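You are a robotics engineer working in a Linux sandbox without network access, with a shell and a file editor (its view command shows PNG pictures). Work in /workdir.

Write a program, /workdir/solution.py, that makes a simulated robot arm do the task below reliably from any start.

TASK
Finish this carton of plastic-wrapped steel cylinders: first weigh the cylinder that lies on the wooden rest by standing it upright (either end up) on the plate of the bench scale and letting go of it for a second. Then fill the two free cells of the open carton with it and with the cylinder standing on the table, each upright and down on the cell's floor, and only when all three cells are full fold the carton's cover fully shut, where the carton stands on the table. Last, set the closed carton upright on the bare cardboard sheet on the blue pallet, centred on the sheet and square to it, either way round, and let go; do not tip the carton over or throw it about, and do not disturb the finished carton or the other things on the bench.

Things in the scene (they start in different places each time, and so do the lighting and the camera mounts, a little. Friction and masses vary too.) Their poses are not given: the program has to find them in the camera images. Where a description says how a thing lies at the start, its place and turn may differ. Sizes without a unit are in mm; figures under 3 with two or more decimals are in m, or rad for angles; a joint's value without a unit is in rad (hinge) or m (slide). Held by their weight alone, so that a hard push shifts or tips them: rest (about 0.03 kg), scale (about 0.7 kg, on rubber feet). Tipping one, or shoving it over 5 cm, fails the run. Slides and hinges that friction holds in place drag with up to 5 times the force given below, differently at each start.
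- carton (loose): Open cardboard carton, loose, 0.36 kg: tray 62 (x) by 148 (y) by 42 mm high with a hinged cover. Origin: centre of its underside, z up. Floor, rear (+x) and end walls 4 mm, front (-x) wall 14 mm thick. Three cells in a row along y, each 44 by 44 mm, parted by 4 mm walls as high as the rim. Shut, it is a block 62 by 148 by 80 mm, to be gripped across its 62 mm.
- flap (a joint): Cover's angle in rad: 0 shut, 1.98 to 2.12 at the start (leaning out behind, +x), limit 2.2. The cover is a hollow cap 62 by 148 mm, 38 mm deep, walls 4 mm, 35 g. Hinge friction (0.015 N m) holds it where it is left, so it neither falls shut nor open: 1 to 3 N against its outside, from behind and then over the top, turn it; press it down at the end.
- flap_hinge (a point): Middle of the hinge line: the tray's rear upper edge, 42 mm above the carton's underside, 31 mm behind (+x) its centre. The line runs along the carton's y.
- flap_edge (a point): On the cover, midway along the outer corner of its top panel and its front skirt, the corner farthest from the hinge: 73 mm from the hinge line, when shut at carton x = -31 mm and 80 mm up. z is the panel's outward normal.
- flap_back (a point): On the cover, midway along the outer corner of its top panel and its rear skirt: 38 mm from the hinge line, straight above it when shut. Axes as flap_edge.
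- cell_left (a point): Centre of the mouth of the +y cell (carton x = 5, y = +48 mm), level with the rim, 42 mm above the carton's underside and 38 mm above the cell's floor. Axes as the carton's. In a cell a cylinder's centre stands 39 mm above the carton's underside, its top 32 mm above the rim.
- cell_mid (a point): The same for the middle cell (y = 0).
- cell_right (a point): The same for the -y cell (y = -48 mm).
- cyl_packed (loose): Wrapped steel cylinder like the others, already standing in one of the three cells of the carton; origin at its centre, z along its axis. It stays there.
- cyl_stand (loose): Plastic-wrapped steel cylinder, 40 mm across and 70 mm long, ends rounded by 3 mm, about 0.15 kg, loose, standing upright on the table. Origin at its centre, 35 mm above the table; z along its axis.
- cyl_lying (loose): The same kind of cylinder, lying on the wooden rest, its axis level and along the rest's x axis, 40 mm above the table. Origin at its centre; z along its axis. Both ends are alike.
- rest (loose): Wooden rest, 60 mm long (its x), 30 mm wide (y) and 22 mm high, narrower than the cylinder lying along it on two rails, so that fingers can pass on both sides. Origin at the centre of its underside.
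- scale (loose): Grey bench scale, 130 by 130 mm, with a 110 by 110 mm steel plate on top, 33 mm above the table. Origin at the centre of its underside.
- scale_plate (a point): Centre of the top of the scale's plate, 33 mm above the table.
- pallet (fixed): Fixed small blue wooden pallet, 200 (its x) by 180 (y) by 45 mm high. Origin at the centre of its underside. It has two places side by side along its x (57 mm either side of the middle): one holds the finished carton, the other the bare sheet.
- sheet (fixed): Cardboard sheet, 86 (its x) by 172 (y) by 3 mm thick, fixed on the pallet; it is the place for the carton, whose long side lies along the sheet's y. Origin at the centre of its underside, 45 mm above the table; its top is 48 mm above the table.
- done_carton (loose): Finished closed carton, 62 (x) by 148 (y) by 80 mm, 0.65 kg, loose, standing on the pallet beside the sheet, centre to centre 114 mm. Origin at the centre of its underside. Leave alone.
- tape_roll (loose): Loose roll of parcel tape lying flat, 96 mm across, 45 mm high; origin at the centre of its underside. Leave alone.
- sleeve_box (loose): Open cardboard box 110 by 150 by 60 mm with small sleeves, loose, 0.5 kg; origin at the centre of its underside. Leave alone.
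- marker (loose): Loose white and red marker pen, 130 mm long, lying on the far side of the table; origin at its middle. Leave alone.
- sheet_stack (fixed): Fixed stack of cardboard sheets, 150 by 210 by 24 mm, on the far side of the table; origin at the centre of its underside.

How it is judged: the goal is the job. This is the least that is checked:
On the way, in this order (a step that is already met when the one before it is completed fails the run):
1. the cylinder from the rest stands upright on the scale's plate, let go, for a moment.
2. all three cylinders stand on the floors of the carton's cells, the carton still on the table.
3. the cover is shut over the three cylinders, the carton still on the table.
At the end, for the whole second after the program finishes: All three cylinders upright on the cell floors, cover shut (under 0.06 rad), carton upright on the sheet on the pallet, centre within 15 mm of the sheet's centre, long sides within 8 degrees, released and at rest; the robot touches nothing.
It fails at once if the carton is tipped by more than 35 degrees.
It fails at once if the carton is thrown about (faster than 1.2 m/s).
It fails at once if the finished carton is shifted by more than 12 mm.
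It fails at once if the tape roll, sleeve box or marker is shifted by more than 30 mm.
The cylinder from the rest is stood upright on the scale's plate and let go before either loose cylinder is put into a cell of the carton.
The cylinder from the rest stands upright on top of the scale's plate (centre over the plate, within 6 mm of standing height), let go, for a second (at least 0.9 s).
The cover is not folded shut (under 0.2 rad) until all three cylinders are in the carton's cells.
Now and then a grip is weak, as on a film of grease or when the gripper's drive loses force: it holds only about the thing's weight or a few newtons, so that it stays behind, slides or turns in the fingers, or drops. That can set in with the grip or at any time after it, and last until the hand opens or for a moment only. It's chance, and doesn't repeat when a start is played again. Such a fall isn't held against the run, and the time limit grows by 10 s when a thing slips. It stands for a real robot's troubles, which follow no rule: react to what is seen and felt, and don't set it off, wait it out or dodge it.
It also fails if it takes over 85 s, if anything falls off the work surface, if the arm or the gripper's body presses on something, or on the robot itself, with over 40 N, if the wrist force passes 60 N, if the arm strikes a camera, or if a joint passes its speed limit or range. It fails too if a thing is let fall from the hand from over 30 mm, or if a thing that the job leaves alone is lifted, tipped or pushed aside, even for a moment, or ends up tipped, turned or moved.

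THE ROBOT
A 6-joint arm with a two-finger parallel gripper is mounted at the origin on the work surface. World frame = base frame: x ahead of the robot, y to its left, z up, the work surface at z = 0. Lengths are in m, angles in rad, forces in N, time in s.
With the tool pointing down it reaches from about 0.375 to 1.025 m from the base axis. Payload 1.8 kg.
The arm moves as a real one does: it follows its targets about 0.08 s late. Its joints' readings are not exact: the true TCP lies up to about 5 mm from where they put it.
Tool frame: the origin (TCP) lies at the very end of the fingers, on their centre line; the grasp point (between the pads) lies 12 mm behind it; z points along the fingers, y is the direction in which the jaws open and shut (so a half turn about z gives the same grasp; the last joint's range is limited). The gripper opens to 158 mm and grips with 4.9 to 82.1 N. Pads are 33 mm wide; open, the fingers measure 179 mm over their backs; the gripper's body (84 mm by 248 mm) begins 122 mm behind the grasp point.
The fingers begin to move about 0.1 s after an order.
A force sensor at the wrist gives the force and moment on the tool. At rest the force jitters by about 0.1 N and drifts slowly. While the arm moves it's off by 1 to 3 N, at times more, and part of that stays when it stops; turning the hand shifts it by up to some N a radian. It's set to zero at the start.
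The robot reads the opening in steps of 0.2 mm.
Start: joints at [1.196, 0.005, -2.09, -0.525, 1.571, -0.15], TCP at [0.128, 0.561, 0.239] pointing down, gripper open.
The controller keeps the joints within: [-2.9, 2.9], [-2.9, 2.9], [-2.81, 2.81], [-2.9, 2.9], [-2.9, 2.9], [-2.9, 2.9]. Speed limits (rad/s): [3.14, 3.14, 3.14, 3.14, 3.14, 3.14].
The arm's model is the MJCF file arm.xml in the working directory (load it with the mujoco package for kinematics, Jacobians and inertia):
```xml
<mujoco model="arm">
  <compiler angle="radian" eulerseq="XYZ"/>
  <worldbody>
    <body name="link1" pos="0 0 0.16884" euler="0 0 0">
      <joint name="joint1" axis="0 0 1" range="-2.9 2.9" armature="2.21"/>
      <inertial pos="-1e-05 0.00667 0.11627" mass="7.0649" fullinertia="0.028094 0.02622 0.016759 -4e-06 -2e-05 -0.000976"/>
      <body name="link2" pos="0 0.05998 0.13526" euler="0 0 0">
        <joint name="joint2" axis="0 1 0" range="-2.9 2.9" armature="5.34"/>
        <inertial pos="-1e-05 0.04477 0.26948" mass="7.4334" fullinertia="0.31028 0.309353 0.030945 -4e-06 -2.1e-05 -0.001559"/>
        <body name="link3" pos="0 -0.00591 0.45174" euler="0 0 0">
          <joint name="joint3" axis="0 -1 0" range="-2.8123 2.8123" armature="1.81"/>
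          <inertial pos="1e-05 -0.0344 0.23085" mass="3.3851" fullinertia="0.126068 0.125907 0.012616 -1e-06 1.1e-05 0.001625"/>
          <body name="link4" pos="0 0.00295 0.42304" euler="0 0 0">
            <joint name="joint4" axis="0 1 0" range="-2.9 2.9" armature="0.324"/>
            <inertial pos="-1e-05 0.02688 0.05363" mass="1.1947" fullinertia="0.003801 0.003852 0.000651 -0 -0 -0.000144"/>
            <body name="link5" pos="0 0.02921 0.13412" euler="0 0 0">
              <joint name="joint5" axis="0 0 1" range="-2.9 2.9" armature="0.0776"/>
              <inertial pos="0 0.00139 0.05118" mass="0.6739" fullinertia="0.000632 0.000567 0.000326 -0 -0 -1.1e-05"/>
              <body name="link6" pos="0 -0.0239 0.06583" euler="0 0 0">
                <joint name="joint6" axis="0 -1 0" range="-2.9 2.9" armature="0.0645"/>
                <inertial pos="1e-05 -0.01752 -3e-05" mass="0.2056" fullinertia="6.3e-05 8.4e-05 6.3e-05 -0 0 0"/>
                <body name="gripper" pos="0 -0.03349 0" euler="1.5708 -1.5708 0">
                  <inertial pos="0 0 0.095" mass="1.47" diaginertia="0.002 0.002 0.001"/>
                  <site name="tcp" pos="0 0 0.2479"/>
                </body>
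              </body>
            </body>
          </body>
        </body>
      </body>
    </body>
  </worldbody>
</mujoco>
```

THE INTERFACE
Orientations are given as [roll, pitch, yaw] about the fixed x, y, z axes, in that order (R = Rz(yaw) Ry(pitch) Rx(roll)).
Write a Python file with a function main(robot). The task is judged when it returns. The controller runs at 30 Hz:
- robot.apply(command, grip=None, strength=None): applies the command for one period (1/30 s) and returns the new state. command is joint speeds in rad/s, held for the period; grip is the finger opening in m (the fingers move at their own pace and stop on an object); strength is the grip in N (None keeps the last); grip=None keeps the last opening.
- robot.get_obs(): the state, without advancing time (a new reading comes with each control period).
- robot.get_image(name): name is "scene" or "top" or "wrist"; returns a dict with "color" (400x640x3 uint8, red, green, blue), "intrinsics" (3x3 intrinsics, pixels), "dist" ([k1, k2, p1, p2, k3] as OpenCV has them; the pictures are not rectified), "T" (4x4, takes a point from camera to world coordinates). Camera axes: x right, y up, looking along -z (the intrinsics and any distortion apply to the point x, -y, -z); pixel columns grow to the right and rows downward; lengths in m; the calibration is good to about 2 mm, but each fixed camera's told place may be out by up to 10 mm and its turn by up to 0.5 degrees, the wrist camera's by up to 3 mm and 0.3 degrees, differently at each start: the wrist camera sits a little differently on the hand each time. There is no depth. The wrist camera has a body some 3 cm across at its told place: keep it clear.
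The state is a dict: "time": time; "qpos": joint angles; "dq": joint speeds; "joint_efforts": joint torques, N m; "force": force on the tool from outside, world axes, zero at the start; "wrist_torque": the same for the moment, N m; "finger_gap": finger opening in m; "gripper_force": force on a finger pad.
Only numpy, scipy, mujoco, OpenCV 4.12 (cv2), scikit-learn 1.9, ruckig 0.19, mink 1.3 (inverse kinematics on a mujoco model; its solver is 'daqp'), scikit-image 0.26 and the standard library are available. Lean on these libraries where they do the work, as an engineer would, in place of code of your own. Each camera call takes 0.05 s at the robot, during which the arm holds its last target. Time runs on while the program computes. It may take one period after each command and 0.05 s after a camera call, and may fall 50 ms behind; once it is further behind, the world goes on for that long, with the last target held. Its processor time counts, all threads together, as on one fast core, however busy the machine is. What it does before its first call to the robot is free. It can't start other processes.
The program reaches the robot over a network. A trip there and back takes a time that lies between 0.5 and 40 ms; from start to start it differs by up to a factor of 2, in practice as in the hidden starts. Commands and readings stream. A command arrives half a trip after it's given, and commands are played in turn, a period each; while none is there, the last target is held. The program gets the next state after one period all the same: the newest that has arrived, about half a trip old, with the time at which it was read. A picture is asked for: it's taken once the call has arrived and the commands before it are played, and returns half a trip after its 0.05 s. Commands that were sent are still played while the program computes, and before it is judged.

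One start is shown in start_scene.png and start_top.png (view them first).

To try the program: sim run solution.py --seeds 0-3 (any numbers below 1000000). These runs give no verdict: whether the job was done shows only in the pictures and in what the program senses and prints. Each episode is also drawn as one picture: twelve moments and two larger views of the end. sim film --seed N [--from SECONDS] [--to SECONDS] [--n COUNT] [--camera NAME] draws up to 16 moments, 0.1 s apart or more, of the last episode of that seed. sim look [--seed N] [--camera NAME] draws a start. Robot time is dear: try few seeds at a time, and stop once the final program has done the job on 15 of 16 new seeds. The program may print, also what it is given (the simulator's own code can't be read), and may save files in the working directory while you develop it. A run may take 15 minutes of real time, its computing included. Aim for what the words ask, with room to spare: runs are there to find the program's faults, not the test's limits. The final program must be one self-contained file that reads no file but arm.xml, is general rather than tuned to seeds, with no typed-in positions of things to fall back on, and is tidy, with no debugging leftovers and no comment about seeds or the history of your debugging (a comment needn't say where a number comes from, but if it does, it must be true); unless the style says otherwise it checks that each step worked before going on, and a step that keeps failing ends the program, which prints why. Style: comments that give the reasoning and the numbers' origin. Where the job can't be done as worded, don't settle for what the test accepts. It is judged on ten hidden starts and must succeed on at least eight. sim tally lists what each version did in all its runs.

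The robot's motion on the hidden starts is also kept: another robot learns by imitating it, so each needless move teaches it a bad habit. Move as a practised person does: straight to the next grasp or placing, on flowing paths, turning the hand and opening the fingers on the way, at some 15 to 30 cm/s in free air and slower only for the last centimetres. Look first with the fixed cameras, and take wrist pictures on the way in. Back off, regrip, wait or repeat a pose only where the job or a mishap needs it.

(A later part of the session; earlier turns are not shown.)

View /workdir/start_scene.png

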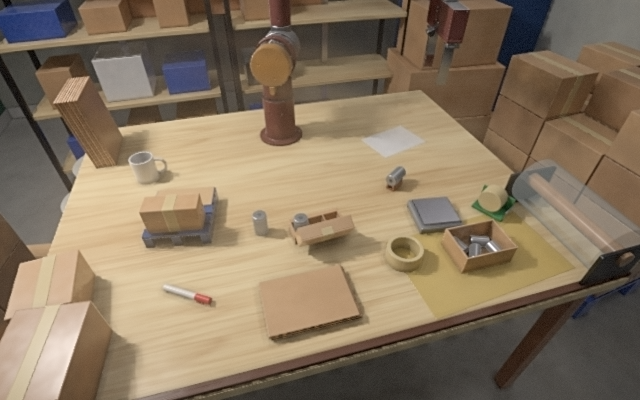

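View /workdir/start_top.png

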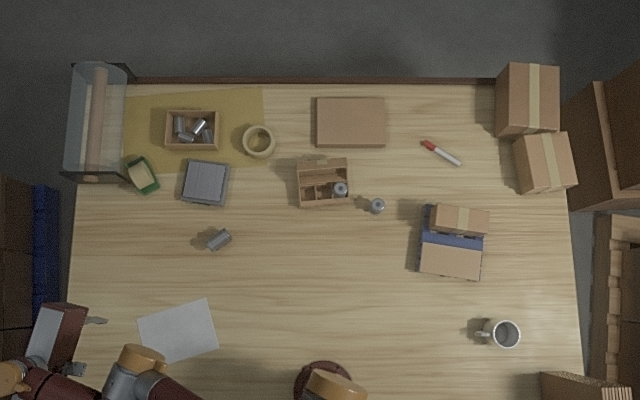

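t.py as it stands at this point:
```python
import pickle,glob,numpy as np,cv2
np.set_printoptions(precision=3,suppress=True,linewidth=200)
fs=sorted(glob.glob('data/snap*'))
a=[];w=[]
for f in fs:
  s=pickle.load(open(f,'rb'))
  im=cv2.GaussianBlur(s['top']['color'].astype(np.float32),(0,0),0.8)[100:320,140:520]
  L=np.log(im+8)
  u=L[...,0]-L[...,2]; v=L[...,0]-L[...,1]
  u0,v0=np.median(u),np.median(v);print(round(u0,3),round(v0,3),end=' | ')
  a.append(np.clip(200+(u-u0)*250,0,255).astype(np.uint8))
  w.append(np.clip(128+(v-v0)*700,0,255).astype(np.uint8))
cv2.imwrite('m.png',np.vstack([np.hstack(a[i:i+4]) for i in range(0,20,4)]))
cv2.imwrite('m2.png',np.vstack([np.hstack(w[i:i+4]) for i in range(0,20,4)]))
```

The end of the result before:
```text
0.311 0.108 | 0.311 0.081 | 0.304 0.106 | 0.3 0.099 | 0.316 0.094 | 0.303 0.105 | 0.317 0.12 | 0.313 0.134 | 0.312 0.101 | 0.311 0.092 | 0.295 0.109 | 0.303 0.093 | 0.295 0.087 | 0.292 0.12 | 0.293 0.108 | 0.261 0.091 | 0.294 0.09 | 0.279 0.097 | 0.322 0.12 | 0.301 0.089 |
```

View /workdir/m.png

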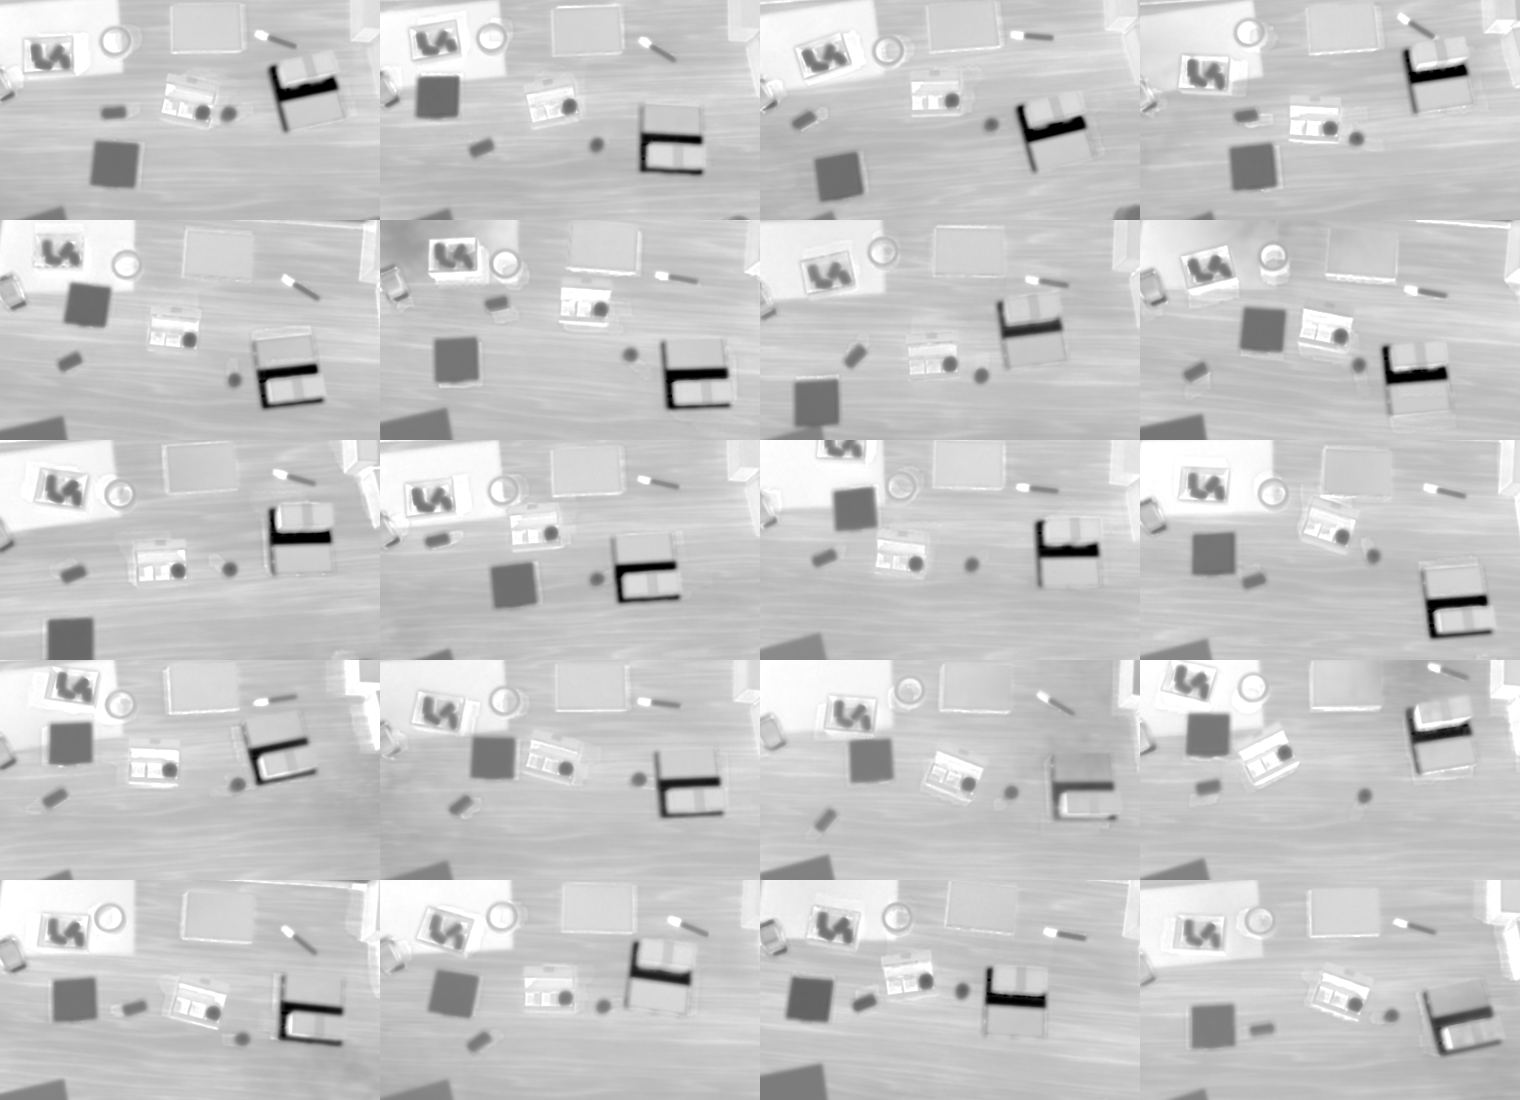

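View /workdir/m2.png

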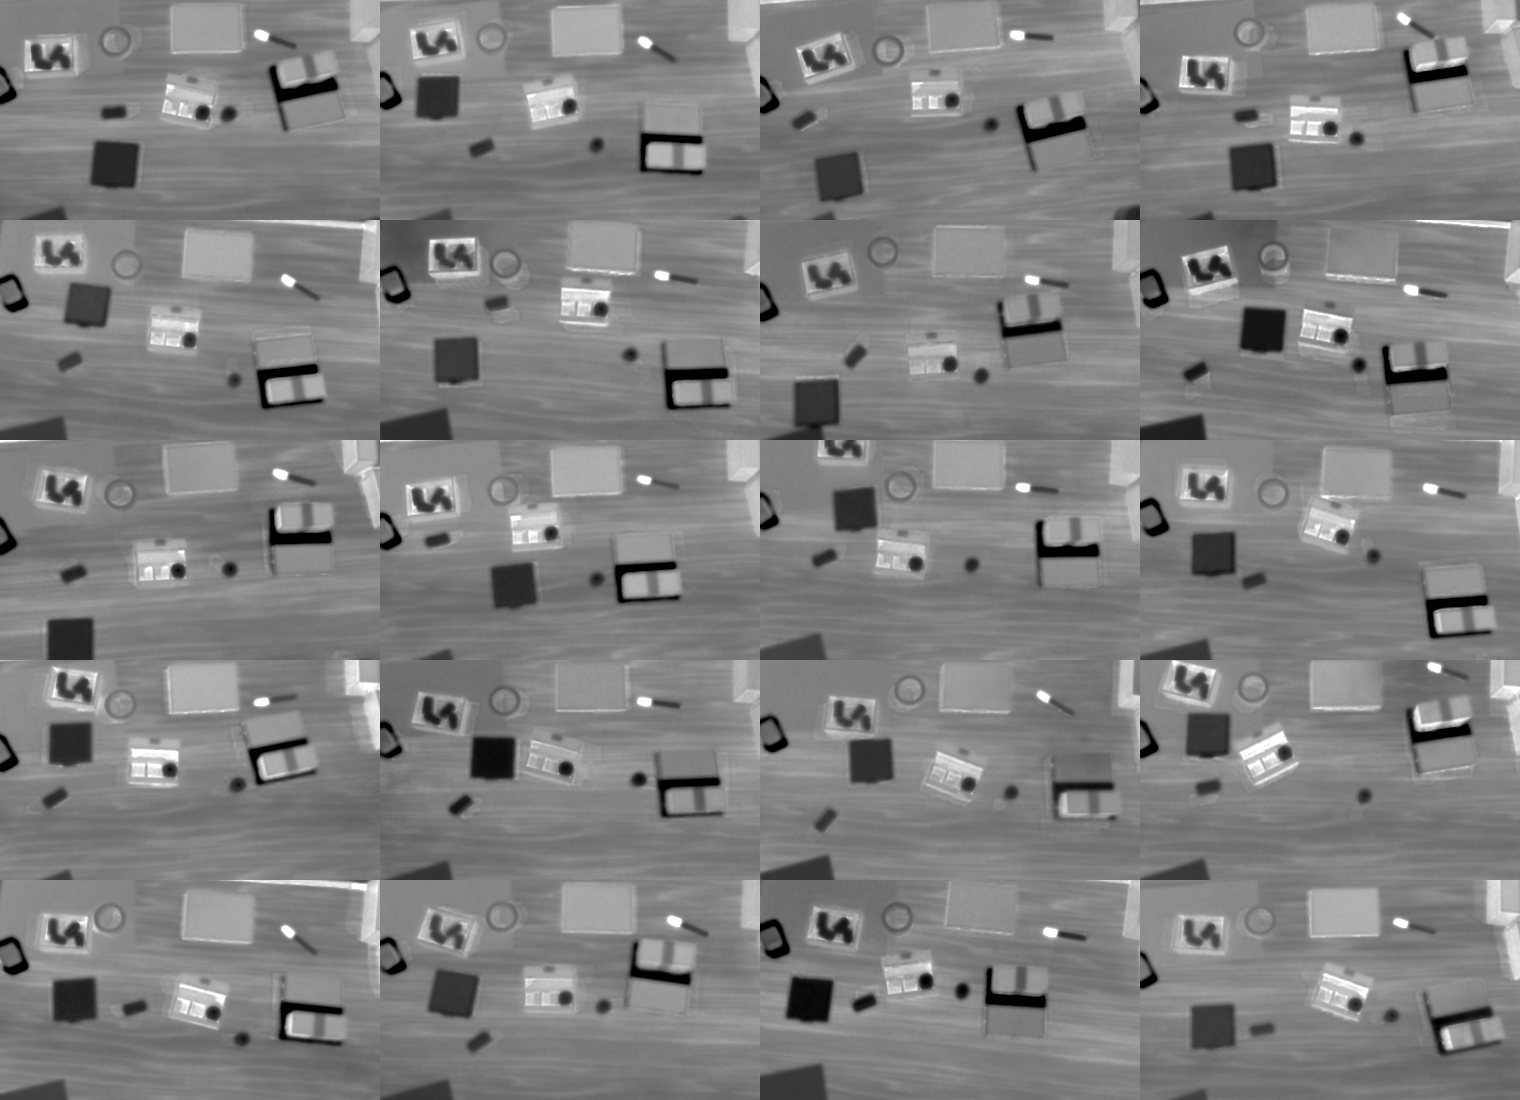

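```bash
cd /workdir; cat > t.py <<'E'
import pickle,glob,numpy as np,cv2
fs=sorted(glob.glob('data/snap*'))
M=np.array([[-0.0008,0.9761,0.2173,0.075],[1,0.0006,0.001,0.018],[0.0009,0.2173,-0.9761,-0.2279],[0,0,0,1]])
rows=[]
for f in fs[:4]:
  s=pickle.load(open(f,'rb'))['wrist']
  k=6
  im=cv2.resize(s['color'][...,::-1],None,fx=k,fy=k,interpolation=cv2.INTER_CUBIC)
  for y in(-.079,.079):
   for x in(-.0165,.0165):
    for z in(0,-.01,-.02,-.03,-.04,-.05):
      p=(np.array([x,y,z])-M[:3,3])@M[:3,:3]*[1,-1,-1]
      u=cv2.projectPoints(p[None],np.zeros(3),np.zeros(3),s['intrinsics'],s['dist'])[0].ravel()
      cv2.circle(im,tuple(((u+.5)*k).astype(int)),2,(0,255,0),-1)
  rows.append(np.vstack([im[200*k:295*k,145*k:210*k],im[200*k:295*k,390*k:455*k]]))
cv2.imwrite('m.png',np.hstack(rows))
E
python t.py
```

View /workdir/m.png

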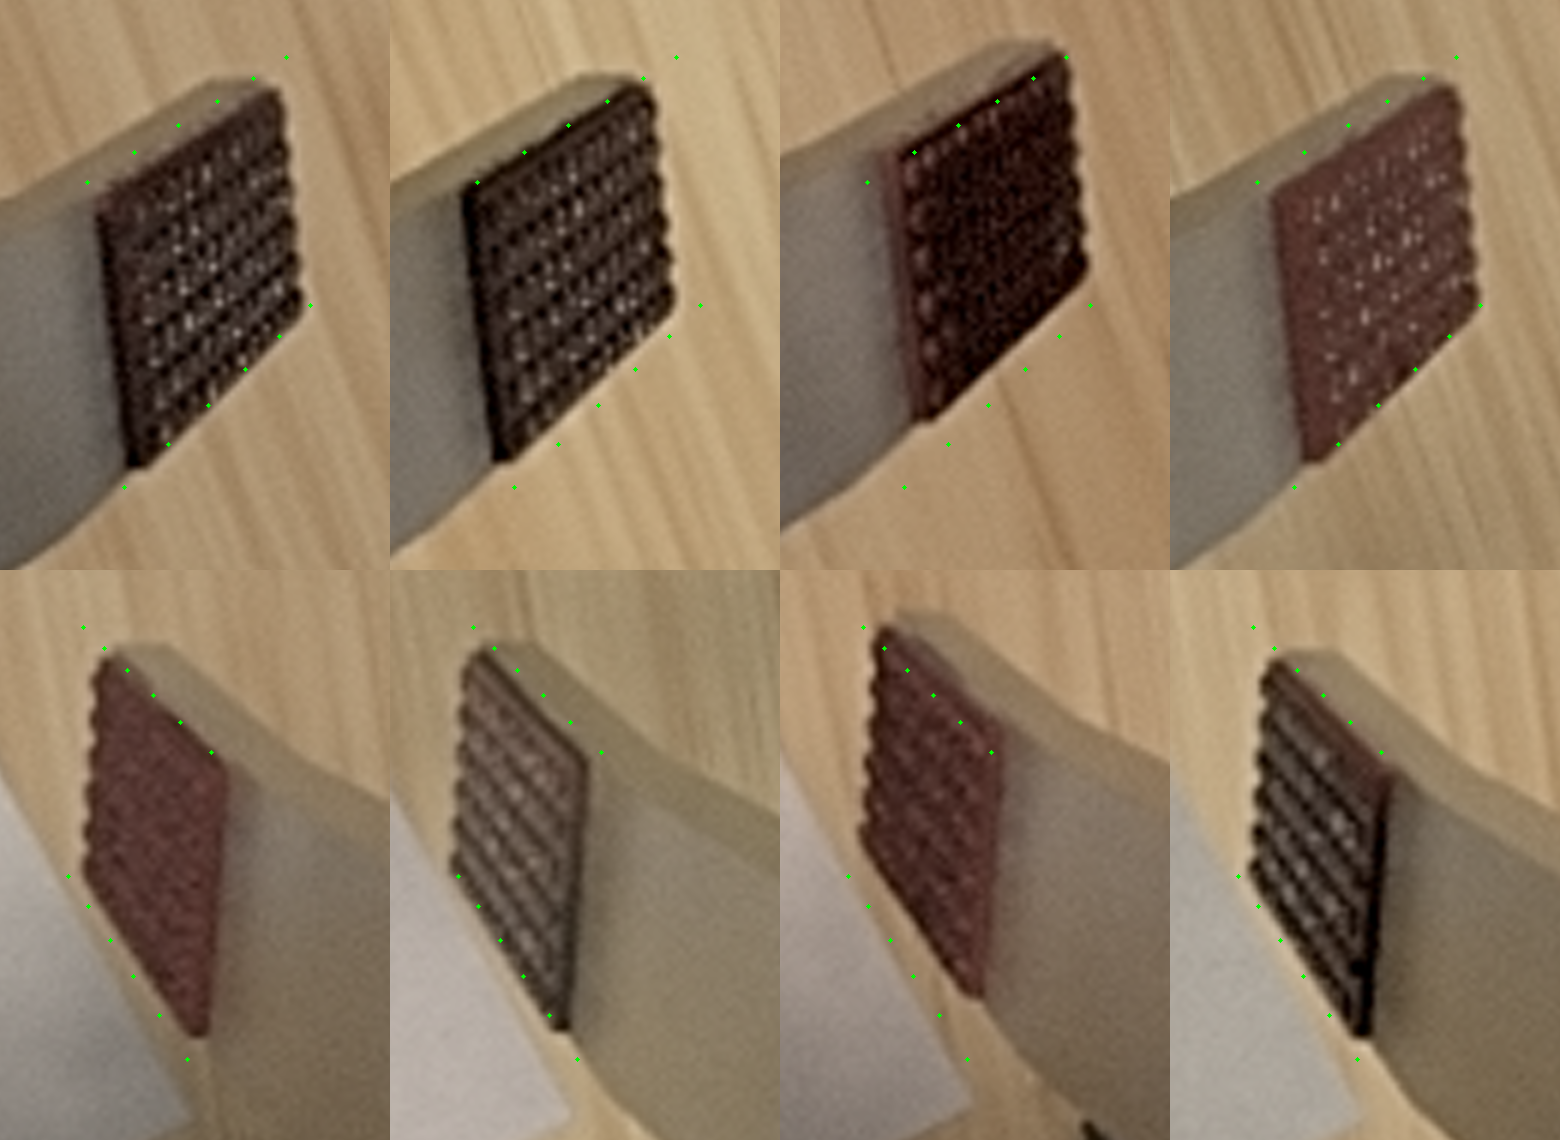

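```bash
cd /workdir; mkdir -p parts; cat > parts/a_head.py <<'E'
"""Weigh a cylinder, fill the carton, fold its cover shut and set it on the pallet.

The top camera finds everything to within 2 cm.  On the way in to each grasp or
placing, a wrist picture is fitted with the thing's known shape; that is good to
about a millimetre once the camera's mount has been measured on the finger pads.
Things are set down by feel.  Every grip is watched, and after a slip the program
looks where the thing has got to and carries on from there.

Units are m, rad, N and s.  Sizes of things are the task's unless a comment says otherwise.
"""
from collections import namedtuple

import cv2
import mujoco
import numpy as np
from scipy.spatial.transform import Rotation

cv2.setNumThreads(1)  # all threads' time counts, so more of them gain nothing

DT = 1 / 30
UP = np.array([0.0, 0.0, 1.0])

CYL_R, CYL_HALF, CYL_ROUND = 0.020, 0.035, 0.003
CYL_DOT_R = 0.007  # the dark dot on each end, measured in wrist pictures
REST_AXIS_Z = 0.040
PLATE_Z = 0.033
RIM_Z, FLOOR_Z, SHUT_Z = 0.042, 0.004, 0.080
HINGE = np.array([0.031, 0.0, RIM_Z])
CELLS = [np.array([0.005, y, 0.0]) for y in (0.048, 0.0, -0.048)]
COVER_OPEN = 2.05  # middle of the range at the start
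SHEET_Z = 0.048
PALLET_PITCH = 0.057  # from the pallet's middle to each of its two places

GRASP_BACK = 0.012  # from the fingertips back to the grasp point
PAD_HALF = 0.0165
FINGER_THICK = 0.0105  # (179 mm over the backs - 158 mm opening) / 2


class Failure(Exception):
    """The job cannot go on; the message says why."""


# ---------------------------------------------------------------- geometry

def rot_z(a):
    c, s = np.cos(a), np.sin(a)
    return np.array([[c, -s, 0], [s, c, 0], [0, 0, 1.0]])


def rot_y(a):
    c, s = np.cos(a), np.sin(a)
    return np.array([[c, 0, s], [0, 1.0, 0], [-s, 0, c]])


def frame(R=np.eye(3), p=(0, 0, 0)):
    T = np.eye(4)
    T[:3, :3], T[:3, 3] = R, p
    return T


def level_frame(pose):
    """Frame of a thing that stands level, from its pose (x, y, z, yaw, ...)."""
    return frame(rot_z(pose[3]), pose[:3])


def cylinder_frame(pose):
    """Frame of a cylinder, from its centre, its axis' bearing and its axis' angle from upright."""
    return frame(rot_z(pose[3]) @ rot_y(pose[4]), pose[:3])


def cover_frame(angle):
    """Takes points of the shut cover to where they are at this angle (carton axes)."""
    R = rot_y(angle)
    return frame(R, HINGE - R @ HINGE)


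def move_points(T, points):
    return np.asarray(points) @ T[:3, :3].T + T[:3, 3]


def unit(v):
    return v / np.maximum(np.linalg.norm(v, axis=-1, keepdims=True), 1e-12)


def nearest_turn(angle, ref, period):
    """The angle that equals `angle` modulo `period` and lies closest to `ref`."""
    return angle + period * np.round((ref - angle) / period)


Box = namedtuple("Box", "T half")


def box(lo, hi, T=np.eye(4)):
    lo, hi = np.array(lo, float), np.array(hi, float)
    return Box(T @ frame(p=(lo + hi) / 2), np.abs(hi - lo) / 2)


def box_distance(b, points):
    """Signed distance of points from a box."""
    q = np.abs((points - b.T[:3, 3]) @ b.T[:3, :3]) - b.half
    return np.linalg.norm(np.maximum(q, 0), axis=-1) + np.minimum(q.max(axis=-1), 0)


def hidden(points, eye, boxes):
    """Which points do the boxes hide?  They are shrunk a hair so as not to hide their own edges."""
    out = np.zeros(len(points), bool)
    for b in boxes:
        start = (eye - b.T[:3, 3]) @ b.T[:3, :3]
        ray = (points - eye) @ b.T[:3, :3] + 1e-12
        t0, t1 = (-(b.half - 3e-4) - start) / ray, (b.half - 3e-4 - start) / ray
        enter, leave = np.minimum(t0, t1).max(axis=1), np.maximum(t0, t1).min(axis=1)
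        out |= (enter < leave) & (enter < 1) & (leave > 0)
    return out


E
cat > parts/b_models.py <<'E'
# ---------------------------------------------------------------- shapes of things
# A model gives, for a pose and an eye, points on the thing's edges with the edges'
# directions, and the boxes with which it hides its own edges.

def sample_edges(segments, step):
    points, tangents = [], []
    for a, b in segments:
        a, b = np.array(a, float), np.array(b, float)
        n = max(int(np.linalg.norm(b - a) / step), 2)
        points.append(a + np.outer((np.arange(n) + 0.5) / n, b - a))
        tangents.append(np.tile(unit(b - a), (n, 1)))
    return np.vstack(points), np.vstack(tangents)


def rectangle(x0, x1, y0, y1, z):
    c = [(x0, y0, z), (x1, y0, z), (x1, y1, z), (x0, y1, z)]
    return [(c[i], c[(i + 1) % 4]) for i in range(4)]


def block(hx, hy, z0, z1):
    posts = [((x, y, z0), (x, y, z1)) for x in (-hx, hx) for y in (-hy, hy)]
    return rectangle(-hx, hx, -hy, hy, z0) + rectangle(-hx, hx, -hy, hy, z1) + posts


class RigidModel:
    """A level thing made of boxes; pose (x, y, z, yaw)."""

    def __init__(self, segments, corners, step=0.008):
        self.points, self.tangents = sample_edges(segments, step)
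        self.corners = corners

    def edges(self, pose, eye):
        T = level_frame(pose)
        return move_points(T, self.points), self.tangents @ T[:3, :3].T

    def boxes(self, pose):
        return [box(lo, hi, level_frame(pose)) for lo, hi in self.corners]


class CartonModel:
    """Tray and hinged cover; pose (x, y, z, yaw, cover angle)."""

    def __init__(self):
        tray = block(0.031, 0.074, 0, RIM_Z)
        for x, y, _ in CELLS:
            tray += rectangle(x - 0.022, x + 0.022, y - 0.022, y + 0.022, RIM_Z)
        cover = block(0.031, 0.074, RIM_Z, SHUT_Z) + rectangle(-0.027, 0.027, -0.070, 0.070, RIM_Z)
        self.tray, self.cover = sample_edges(tray, 0.006), sample_edges(cover, 0.008)

    def edges(self, pose, eye):
        T = level_frame(pose)
        C = T @ cover_frame(pose[4])
        return (np.vstack([move_points(T, self.tray[0]), move_points(C, self.cover[0])]),
                np.vstack([self.tray[1] @ T[:3, :3].T, self.cover[1] @ C[:3, :3].T]))

    def boxes(self, pose):
        T = level_frame(pose)
        return [box((-0.031, -0.074, 0), (0.031, 0.074, RIM_Z), T),
                box((-0.031, -0.074, RIM_Z), (0.031, 0.074, SHUT_Z), T @ cover_frame(pose[4]))]


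class CylinderModel:
    """Outline of a cylinder with rounded ends, and the dot on the end that faces the eye.

    Its pose is given in the frame `base` (the tool's, for one that is held).
    """
    AROUND = np.linspace(0, 2 * np.pi, 40, endpoint=False)
    RADIAL = np.c_[np.cos(AROUND), np.sin(AROUND), 0 * AROUND]
    ALONG = np.linspace(-0.9, 0.9, 12)[:, None] * (CYL_HALF - CYL_ROUND) * UP

    def __init__(self, base=np.eye(4)):
        self.base = base

    def edges(self, pose, eye):
        T = self.base @ cylinder_frame(pose)
        eye = (eye - T[:3, 3]) @ T[:3, :3]
        points, normals = [], []
        for end in (1, -1):
            # The outline runs where the rounding's normal is square to the line of sight.
            core = (CYL_R - CYL_ROUND) * self.RADIAL + end * (CYL_HALF - CYL_ROUND) * UP
            sight = core - eye
            lift = -np.sign(sight[:, 2]) * (sight * self.RADIAL).sum(axis=1)
            normal = unit(np.abs(sight[:, 2:]) * self.RADIAL + lift[:, None] * UP)
            points.append(core + CYL_ROUND * normal)
            normals.append(normal * (lift * end > 0)[:, None])
        off_axis = np.hypot(eye[0], eye[1])
        for side in (1, -1):
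            a = np.arctan2(eye[1], eye[0]) + side * np.arccos(CYL_R / max(off_axis, CYL_R))
            normal = np.array([np.cos(a), np.sin(a), 0])
            points.append(CYL_R * normal + self.ALONG)
            normals.append(np.tile(normal * (off_axis > 1.5 * CYL_R), (len(self.ALONG), 1)))
        points, normals = np.vstack(points), np.vstack(normals)
        tangents = unit(np.cross(normals, points - eye))  # zero where there is no outline
        ring = self.RADIAL[::2]
        facing = abs(eye[2]) - CYL_HALF > 0.5 * off_axis
        points = np.vstack([points, CYL_DOT_R * ring + np.sign(eye[2]) * CYL_HALF * UP])
        tangents = np.vstack([tangents, np.cross(UP, ring) * facing])
        return move_points(T, points), tangents @ T[:3, :3].T

    def boxes(self, pose):
        return []


def cylinder_box(pose, base=np.eye(4)):
    return Box(base @ cylinder_frame(pose), np.array([CYL_R, CYL_R, CYL_HALF]))


CARTON = CartonModel()
CYLINDER = CylinderModel()
SCALE = RigidModel(rectangle(-0.055, 0.055, -0.055, 0.055, PLATE_Z),
                   [((-0.065, -0.065, 0), (0.065, 0.065, PLATE_Z))])
# The pallet's frame is taken with the bare sheet on its +x side.
PALLET = RigidModel(
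    rectangle(PALLET_PITCH - 0.043, PALLET_PITCH + 0.043, -0.086, 0.086, SHEET_Z)
    + [((-0.1, y, 0.045), (0.014, y, 0.045)) for y in (-0.09, 0.09)]
    + [((-0.1, -0.09, 0.045), (-0.1, 0.09, 0.045))]
    + [(np.add(a, (-PALLET_PITCH, 0, 0)), np.add(b, (-PALLET_PITCH, 0, 0)))
       for a, b in block(0.031, 0.074, SHEET_Z, SHEET_Z + SHUT_Z)],
    [((-0.1, -0.09, 0), (0.1, 0.09, 0.045)),
     ((-PALLET_PITCH - 0.031, -0.074, 0.045), (-PALLET_PITCH + 0.031, 0.074, SHEET_Z + SHUT_Z))])


E
cat > parts/c_view.py <<'E'
# ---------------------------------------------------------------- pictures

Fit = namedtuple("Fit", "pose support count")  # support: share of the edge points found in place


class View:
    """One picture with its calibration, and the fitting of models to it."""

    def __init__(self, shot, T=None, screens=(), last_row=None):
        self.K, self.dist = shot["intrinsics"], shot["dist"]
        self.T = shot["T"] if T is None else T
        self.eye = self.T[:3, 3]
        self.screens = list(screens)  # boxes that are in the way, such as the fingers
        self.size = np.array([shot["color"].shape[1], last_row or shot["color"].shape[0]])
        # Ratios of colours hardly change with the light or in shadow.  The channels are
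        # log brightness, log(red / blue) and log(red / green); the ratios are weighted up
        # because their steps are small but clean.
        logs = cv2.log(cv2.GaussianBlur(shot["color"].astype(np.float32), (5, 5), 0.7) + 8)
        self.channels = cv2.transform(logs, np.float32([[.3, .5, .2], [2, 0, -2], [3, -3, 0]]))

    def project(self, points):
        c = (points - self.eye) @ self.T[:3, :3]
        xy = c[..., :2] * (1, -1) / np.maximum(-c[..., 2:], 1e-3)
        r2 = np.minimum((xy ** 2).sum(axis=-1, keepdims=True), 4.0)
        k1, k2, _, _, k3 = self.dist  # these lenses have radial distortion only
        return xy * (1 + r2 * (k1 + r2 * (k2 + r2 * k3))) * np.diag(self.K)[:2] + self.K[:2, 2]

    def on_plane(self, pixels, z):
        """Where the rays through the pixels meet the level plane at height z."""
        xy = cv2.undistortPoints(np.float64(pixels).reshape(-1, 1, 2), self.K, self.dist)[:, 0]
        rays = np.c_[xy[:, 0], -xy[:, 1], -np.ones(len(xy))] @ self.T[:3, :3].T
        return self.eye + rays * ((z - self.eye[2]) / rays[:, 2:])

    def sample(self, pixels):
        return cv2.remap(self.channels, np.float32(pixels), None, cv2.INTER_LINEAR,
                         borderMode=cv2.BORDER_REPLICATE)

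    def visible_edges(self, model, pose, others):
        """Indices, pixels and pixel normals of the model's edge points that can be seen."""
        points, tangents = model.edges(pose, self.eye)
        pixels = self.project(points)
        along = self.project(points + 1e-3 * tangents) - pixels
        seen = (np.abs(along).sum(axis=1) > 0.05) & ((pixels > 3) & (pixels < self.size - 4)).all(axis=1)
        seen &= ~hidden(points, self.eye, model.boxes(pose) + self.screens + list(others))
        return np.flatnonzero(seen), pixels[seen], unit(along[seen])[:, ::-1] * (1, -1)

    def search(self, model, poses, reach, others=()):
        """Slide each pose's edges over the picture by up to `reach`; return the best level shift."""
        best_score, best = -1.0, np.array(poses[0], float)
        centre = self.project(best[:3])
        radius = int(reach * self.K[0, 0] / np.linalg.norm(best[:3] - self.eye)) + 1
        drawn = [self.visible_edges(model, pose, others)[1:] for pose in poses]
        every = np.vstack([pixels for pixels, _ in drawn])
        if len(every) < 10 * len(poses):
            return best, 0.0
        # Edge strength across each of 8 directions, in a patch that holds all the shifts.
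        corner = every.min(axis=0).astype(int) - radius - 2
        extent = every.max(axis=0).astype(int) + radius + 4 - corner
        patch = cv2.warpAffine(self.channels, np.float32([[1, 0, -corner[0]], [0, 1, -corner[1]]]),
                               tuple(extent), flags=cv2.INTER_NEAREST, borderMode=cv2.BORDER_REPLICATE)
        gx, gy = (cv2.Sobel(patch, -1, i, 1 - i, scale=1 / 8) for i in (1, 0))
        xx, xy, yy = (cv2.transform(g, np.ones((1, 3))) for g in (gx * gx, gx * gy, gy * gy))
        strength = []
        for a in np.arange(8) * np.pi / 8:
            c, s = float(np.cos(a)), float(np.sin(a))
            across = c * c * xx + 2 * c * s * xy + s * s * yy
            strength.append(across / (xx + yy + 0.04 ** 2))  # 0.04 per pixel is a faint edge
        span = 2 * radius + 1
        for pose, (pixels, normals) in zip(poses, drawn):
            bins = np.round(np.arctan2(normals[:, 1], normals[:, 0]) * 8 / np.pi).astype(int) % 8
            total = np.zeros((span, span), np.float32)
            for k, (u, v) in zip(bins, np.round(pixels).astype(int) - corner - radius):
                total += strength[k][v:v + span, u:u + span]
            _, score, _, at = cv2.minMaxLoc(total / max(len(pixels), 10))
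            if score > best_score:
                best_score, best = score, np.array(pose, float)
                mean = pixels.mean(axis=0)
                ends = self.on_plane([mean, mean + np.array(at) - radius], self.mean_height(model, pose))
                best[:3] += ends[1] - ends[0]
        return best, best_score

    def mean_height(self, model, pose):
        return model.edges(pose, self.eye)[0][:, 2].mean()

    def refine(self, model, pose, sigma, others=(), radii=(3, 2, 1.5, 1.5)):
        """Pull the model's edges onto the picture's (robust Gauss-Newton).

        sigma says how well each number of the pose is known already; radii are the
        distances in pixels within which an edge is looked for in each round.
        """
        prior, sigma = np.array(pose, float), np.array(sigma, float)
        pose, free = prior.copy(), np.flatnonzero(sigma)
        for radius in radii:
            index, pixels, normals = self.visible_edges(model, pose, others)
            if len(index) < 10:
                return Fit(prior, 0.0, len(index))
            steps = np.arange(-radius - 1, radius + 1.01, 0.5)
            profile = self.sample(pixels[:, None] + steps[:, None] * normals[:, None])
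            slope = np.linalg.norm(profile[:, 2:] - profile[:, :-2], axis=2)
            left, mid, right = slope[:, :-2], slope[:, 1:-1], slope[:, 2:]
            peaks = mid * ((mid >= left) & (mid > right))
            rows = np.arange(len(index))
            k = (peaks * np.exp(-0.5 * (steps[2:-2] / radius) ** 2)).argmax(axis=1)
            left, mid, right, height = (a[rows, k] for a in (left, mid, right, peaks))
            offset = steps[2:-2][k] + np.clip(0.25 * (right - left) / np.maximum(2 * mid - left - right, 1e-6), -.5, .5)
            trust = np.minimum(height / 0.08, 1.0)
            J = np.empty((len(index), len(free)))
            for column, i in enumerate(free):
                nudged = pose + 1e-5 * np.eye(len(pose))[i]
                moved = self.project(model.edges(nudged, self.eye)[0][index]) - pixels
                J[:, column] = (moved * normals).sum(axis=1) / 1e-5
            # Errors along one edge are not independent, so each point counts as good to 1 px only.
            step, stiffness = np.zeros(len(free)), 1 / sigma[free] ** 2
            for _ in range(4):
                weight = trust / (1 + ((offset - J @ step) / (0.4 * radius)) ** 2)
                step = np.linalg.solve(J.T @ (weight[:, None] * J) + np.diag(stiffness),
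                                       J.T @ (weight * offset) + stiffness * (prior - pose)[free])
            pose[free] += step
        in_place = (np.abs(offset - J @ step) < 1.0) & (height > 0.03)
        return Fit(pose, in_place.mean(), len(index))


E
cat > parts/d_survey.py <<'E'
# ---------------------------------------------------------------- the bench from above

class BenchMap:
    """The top picture laid flat over the arm's reach, and the things found in it."""
    CELL = 0.003  # about one pixel of the top camera
    Z = 0.04  # most of what is looked for lies near this height
    XS, YS = np.arange(0.15, 1.05, CELL), np.arange(-0.75, 0.75, CELL)

    def __init__(self, view):
        self.view = view
        x, y = np.meshgrid(self.XS, self.YS, indexing="ij")
        flat = view.sample(view.project(np.dstack([x, y, np.full_like(x, self.Z)])))
        reach = (np.hypot(x, y) > 0.3) & (np.hypot(x, y) < 1.03)
        # Measured in top pictures, with the table's own red-to-blue ratio as 1: grey steel
        # is about 0, the blue pallet is below that and cardboard is above 1.
        middle = flat[reach & (x < 0.8) & (np.abs(y) < 0.5)]
        table = np.median(middle[::7], axis=0)
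        self.warmth = flat[..., 1] / table[1]
        self.redness = (flat[..., 2] - table[2]) / 3
        self.reach = reach
        self.cold = self.blobs((self.warmth < 0.5) & reach)

    def blobs(self, mask):
        """(centre, length, width, bearing, share of that rectangle filled, cells) of each blob."""
        count, labels, stats, _ = cv2.connectedComponentsWithStats(np.uint8(mask), connectivity=4)
        found = []
        for i in range(1, count):
            left, top, width, height, area = stats[i]
            if area * self.CELL ** 2 < 4e-4:
                continue
            cells = np.argwhere(labels[top:top + height, left:left + width] == i) + (top, left)
            centre, sides, angle = cv2.minAreaRect(np.float32(cells))
            sides = np.add(sides, 0.5)
            found.append(Blob(np.array([self.XS[0], self.YS[0]]) + np.array(centre) * self.CELL,
                              sides.max() * self.CELL, sides.min() * self.CELL,
                              np.radians(angle + 90 * sides.argmax()), area / sides.prod(), cells))
        return found

    def at_height(self, xy, z):
        """Undo the parallax for something that lies at another height than the map."""
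        eye = self.view.eye
        return np.append(eye[:2] + (xy - eye[:2]) * (eye[2] - z) / (eye[2] - self.Z), z)

    def around(self, image, xy, radius):
        """The values of a map on a circle."""
        a = np.linspace(0, 2 * np.pi, 24, endpoint=False)
        i = np.clip((xy[0] + radius * np.cos(a) - self.XS[0]) / self.CELL, 0, len(self.XS) - 1)
        j = np.clip((xy[1] + radius * np.sin(a) - self.YS[0]) / self.CELL, 0, len(self.YS) - 1)
        return image[np.round(i).astype(int), np.round(j).astype(int)]

    def scale(self):
        squares = [b for b in self.cold if 0.115 < b.width and b.length < 0.16 and b.fill > 0.8]
        if not squares:
            raise Failure("the scale is not in the top picture")
        b = min(squares, key=lambda b: abs(b.length - 0.135) + abs(b.width - 0.135))
        return np.array([*self.at_height(b.centre, 0.02)[:2], 0, b.bearing])

    def pallet(self):
        """The blue strip between the two places gives the middle; edges tell which side is bare."""
        strips = self.blobs(cv2.morphologyEx(np.uint8((self.warmth < 0.1) & self.reach),
                                             cv2.MORPH_OPEN, np.ones((5, 5))))
        best = (None, 0.0)
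        for b in strips:
            if 0.14 < b.length < 0.23 and b.width * b.fill < 0.08:
                long_way = np.linalg.svd(b.cells - b.cells.mean(axis=0), full_matrices=False)[2][0]
                yaws = {b.bearing + np.pi / 2, np.arctan2(long_way[1], long_way[0]) + np.pi / 2}
                poses = [(*b.centre, 0, yaw + turn + d) for yaw in yaws
                         for turn in (0, np.pi) for d in (-0.08, -0.04, 0, 0.04, 0.08)]
                best = max(best, self.view.search(PALLET, poses, 0.05), key=lambda r: r[1])
        if best[0] is None:
            raise Failure("the pallet is not in the top picture")
        return self.view.refine(PALLET, best[0], (0.01, 0.01, 0, 0.05), radii=(2, 1.5, 1.5))

    def carton(self):
        """The open carton, and which cell is packed: a round grey blob with cardboard about it."""
        best = (None, 0.0, None)
        for b in self.cold:
            if not (0.028 < b.width and b.length < 0.06):
                continue
            if np.mean(self.around(self.redness, b.centre, 0.033) > 0.03) < 0.3:
                continue
            at = self.at_height(b.centre, 0.068)[:2]
            screen = [cylinder_box((*at, FLOOR_Z + CYL_HALF, 0, 0))]
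            options = []
            for i, cell in enumerate(CELLS):
                for yaw in np.arange(-np.pi, np.pi, 0.1):
                    pose = (*(at - (rot_z(yaw) @ cell)[:2]), 0, yaw, COVER_OPEN)
                    options.append((self.cardboard_under(pose), i, pose))
            options = sorted(options, key=lambda o: -o[0])[:14]
            for i in {o[1] for o in options}:
                pose, score = self.view.search(CARTON, [o[2] for o in options if o[1] == i], 0.006, screen)
                best = max(best, (pose, score, i, screen), key=lambda r: r[1])
        if best[0] is None:
            raise Failure("the open carton is not in the top picture")
        return self.view.refine(CARTON, best[0], (0.005, 0.005, 0, 0.08, 0.04), best[3], (1.5, 1.5, 1)), best[2]

    FOOTPRINT = np.array([(x, y, 0) for x in np.linspace(-0.02, 0.09, 8) for y in np.linspace(-0.066, 0.066, 10)])

    def cardboard_under(self, pose):
        """Share of the open carton's outline that has cardboard's colour."""
        cells = (move_points(level_frame(pose), self.FOOTPRINT)[:, :2] - (self.XS[0], self.YS[0])) / self.CELL
        i, j = np.clip(np.round(cells).astype(int), 0, np.array(self.redness.shape) - 1).T
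        return np.mean(np.clip(np.abs(self.redness[i, j]) / 0.05, 0, 1))

    def cylinders(self, lying_z):
        """Fits of the cylinders that stand or lie free on the bench, best first."""
        fits = []
        for b in self.cold:
            if not (0.028 < b.width < 0.055 and b.length < 0.092 and b.fill > 0.65):
                continue
            # The small sleeves look alike, but they lie in a box and close to each other.
            ring = self.around(self.redness, b.centre, b.length / 2 + 0.012)
            if np.mean(np.abs(ring) < 0.04) < 0.45:
                continue
            poses = [(*self.at_height(b.centre, CYL_HALF), 0, 0),
                     (*self.at_height(b.centre, lying_z), b.bearing, np.pi / 2)]
            options = [self.view.refine(CYLINDER, p, (0.005, 0.005, 0, 0.3 * (p[4] > 0), 0), radii=(2, 1.5, 1.5))
                       for p in poses]
            fits.append(max(options, key=lambda f: f.support))
        return sorted(fits, key=lambda f: -f.support)


Blob = namedtuple("Blob", "centre length width bearing fill cells")


E
cat > build.sh <<'E'
cat parts/*.py > solution.py
E
sh build.sh
cat > viz.py <<'E'
import cv2,numpy as np
def draw(view,img,items,k=3):
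    im=cv2.resize(img[...,::-1],None,fx=k,fy=k,interpolation=cv2.INTER_CUBIC)
    for it in items:
        m,p=it[:2];o=it[2] if len(it)>2 else ()
        _,px,_=view.visible_edges(m,np.array(p,float),o)
        for u in px: cv2.circle(im,tuple(np.round((u+.5)*k-.5).astype(int)),1,(0,255,0) if len(it)<4 else it[3],-1)
    return im
def grid(ims,n):
    ims=list(ims)
    while len(ims)%n: ims.append(ims[0]*0)
    return np.vstack([np.hstack(ims[i:i+n]) for i in range(0,len(ims),n)])
E
cat > ttop.py <<'E'
import pickle,glob,time,sys
from solution import *
from viz import *
np.set_printoptions(precision=3,suppress=True,linewidth=200)
ims=[]
for f in sorted(glob.glob('data/snap*')):
  s=pickle.load(open(f,'rb'))['top'];t=time.process_time()
  v=View(s);b=BenchMap(v);sc=b.scale();t1=time.process_time();pa=b.pallet();t2=time.process_time();ca,i=b.carton();t3=time.process_time();cy=b.cylinders(.04)
  print(np.diff([t,t1,t2,t3,time.process_time()]),sc,pa.pose,round(pa.support,2),ca.pose,round(ca.support,2),i,[(c.pose,round(float(c.support),2)) for c in cy])
  ims.append(draw(v,s['color'],[(SCALE,sc),(PALLET,pa.pose),(CARTON,ca.pose)]+[(CYLINDER,c.pose) for c in cy],2)[240:640,340:1000])
cv2.imwrite('m.png',grid(ims[:12],3));cv2.imwrite('m2.png',grid(ims[12:],3))
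E
python ttop.py
```

View /workdir/m.png

```text
[0.082 0.072 0.102 0.05 ] [0.384 0.193 0.    3.051] [ 0.581 -0.377  0.     3.333] 0.88 [ 0.53  -0.018  0.    -0.229  2.073] 0.73 2 [(array([ 0.519, -0.141,  0.035,  0.   ,  0.   ]), 0.82), (array([0.535, 0.195, 0.04 , 1.679, 1.571]), 0.7)]
[0.069 0.14  0.057 0.03 ] [0.585 0.394 0.    1.571] [ 0.429 -0.299  0.     6.199] 0.85 [0.52  0.04  0.    0.168 2.031] 0.74 2 [(array([ 0.418, -0.08 ,  0.035,  0.   ,  0.   ]), 0.77), (array([0.424, 0.255, 0.04 , 1.935, 1.571]), 0.77)]
[0.06  0.102 0.057 0.045] [0.359 0.317 0.    0.1  ] [ 0.432 -0.323  0.     3.303] 0.75 [ 0.544  0.015  0.    -0.053  1.987] 0.76 2 [(array([0.53 , 0.406, 0.04 , 2.119, 1.571]), 0.89), (array([ 0.466, -0.138,  0.035,  0.   ,  0.   ]), 0.87), (array([ 0.548, -0.032,  0.035,  0.   ,  0.   ]), 0.87)]
[0.063 0.073 0.187 0.048] [0.391 0.216 0.    1.612] [ 0.618 -0.363  0.     3.214] 0.78 [ 0.483  0.028  0.    -0.129  2.047] 0.76 2 [(array([0.542, 0.226, 0.04 , 1.672, 1.571]), 0.89), (array([ 0.446, -0.094,  0.035,  0.   ,  0.   ]), 0.87)]
[0.062 0.133 0.101 0.048] [0.591 0.303 0.    3.092] [ 0.429 -0.305  0.     6.46 ] 0.85 [ 0.496  0.034  0.    -0.036  2.052] 0.73 2 [(array([ 0.391, -0.151,  0.035,  0.   ,  0.   ]), 0.77), (array([0.415, 0.33 , 0.04 , 2.163, 1.571]), 0.72)]
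[0.064 0.044 0.056 0.029] [0.404 0.319 0.    0.124] [ 0.418 -0.389  0.     6.388] 0.9 [ 0.577 -0.051  0.     0.005  2.006] 0.75 2 [(array([0.581, 0.212, 0.04 , 1.879, 1.571]), 0.92), (array([ 0.456, -0.192,  0.035,  0.   ,  0.   ]), 0.79)]
Traceback (most recent call last):
  File "/workdir/ttop.py", line 8, in <module>
    v=View(s);b=BenchMap(v);sc=b.scale();t1=time.process_time();pa=b.pallet();t2=time.process_time();ca,i=b.carton();t3=time.process_time();cy=b.cylinders(.04)
                               ~~~~~~~^^
  File "/workdir/solution.py", line 413, in scale
    raise Failure("the scale is not in the top picture")
solution.Failure: the scale is not in the top picture
```

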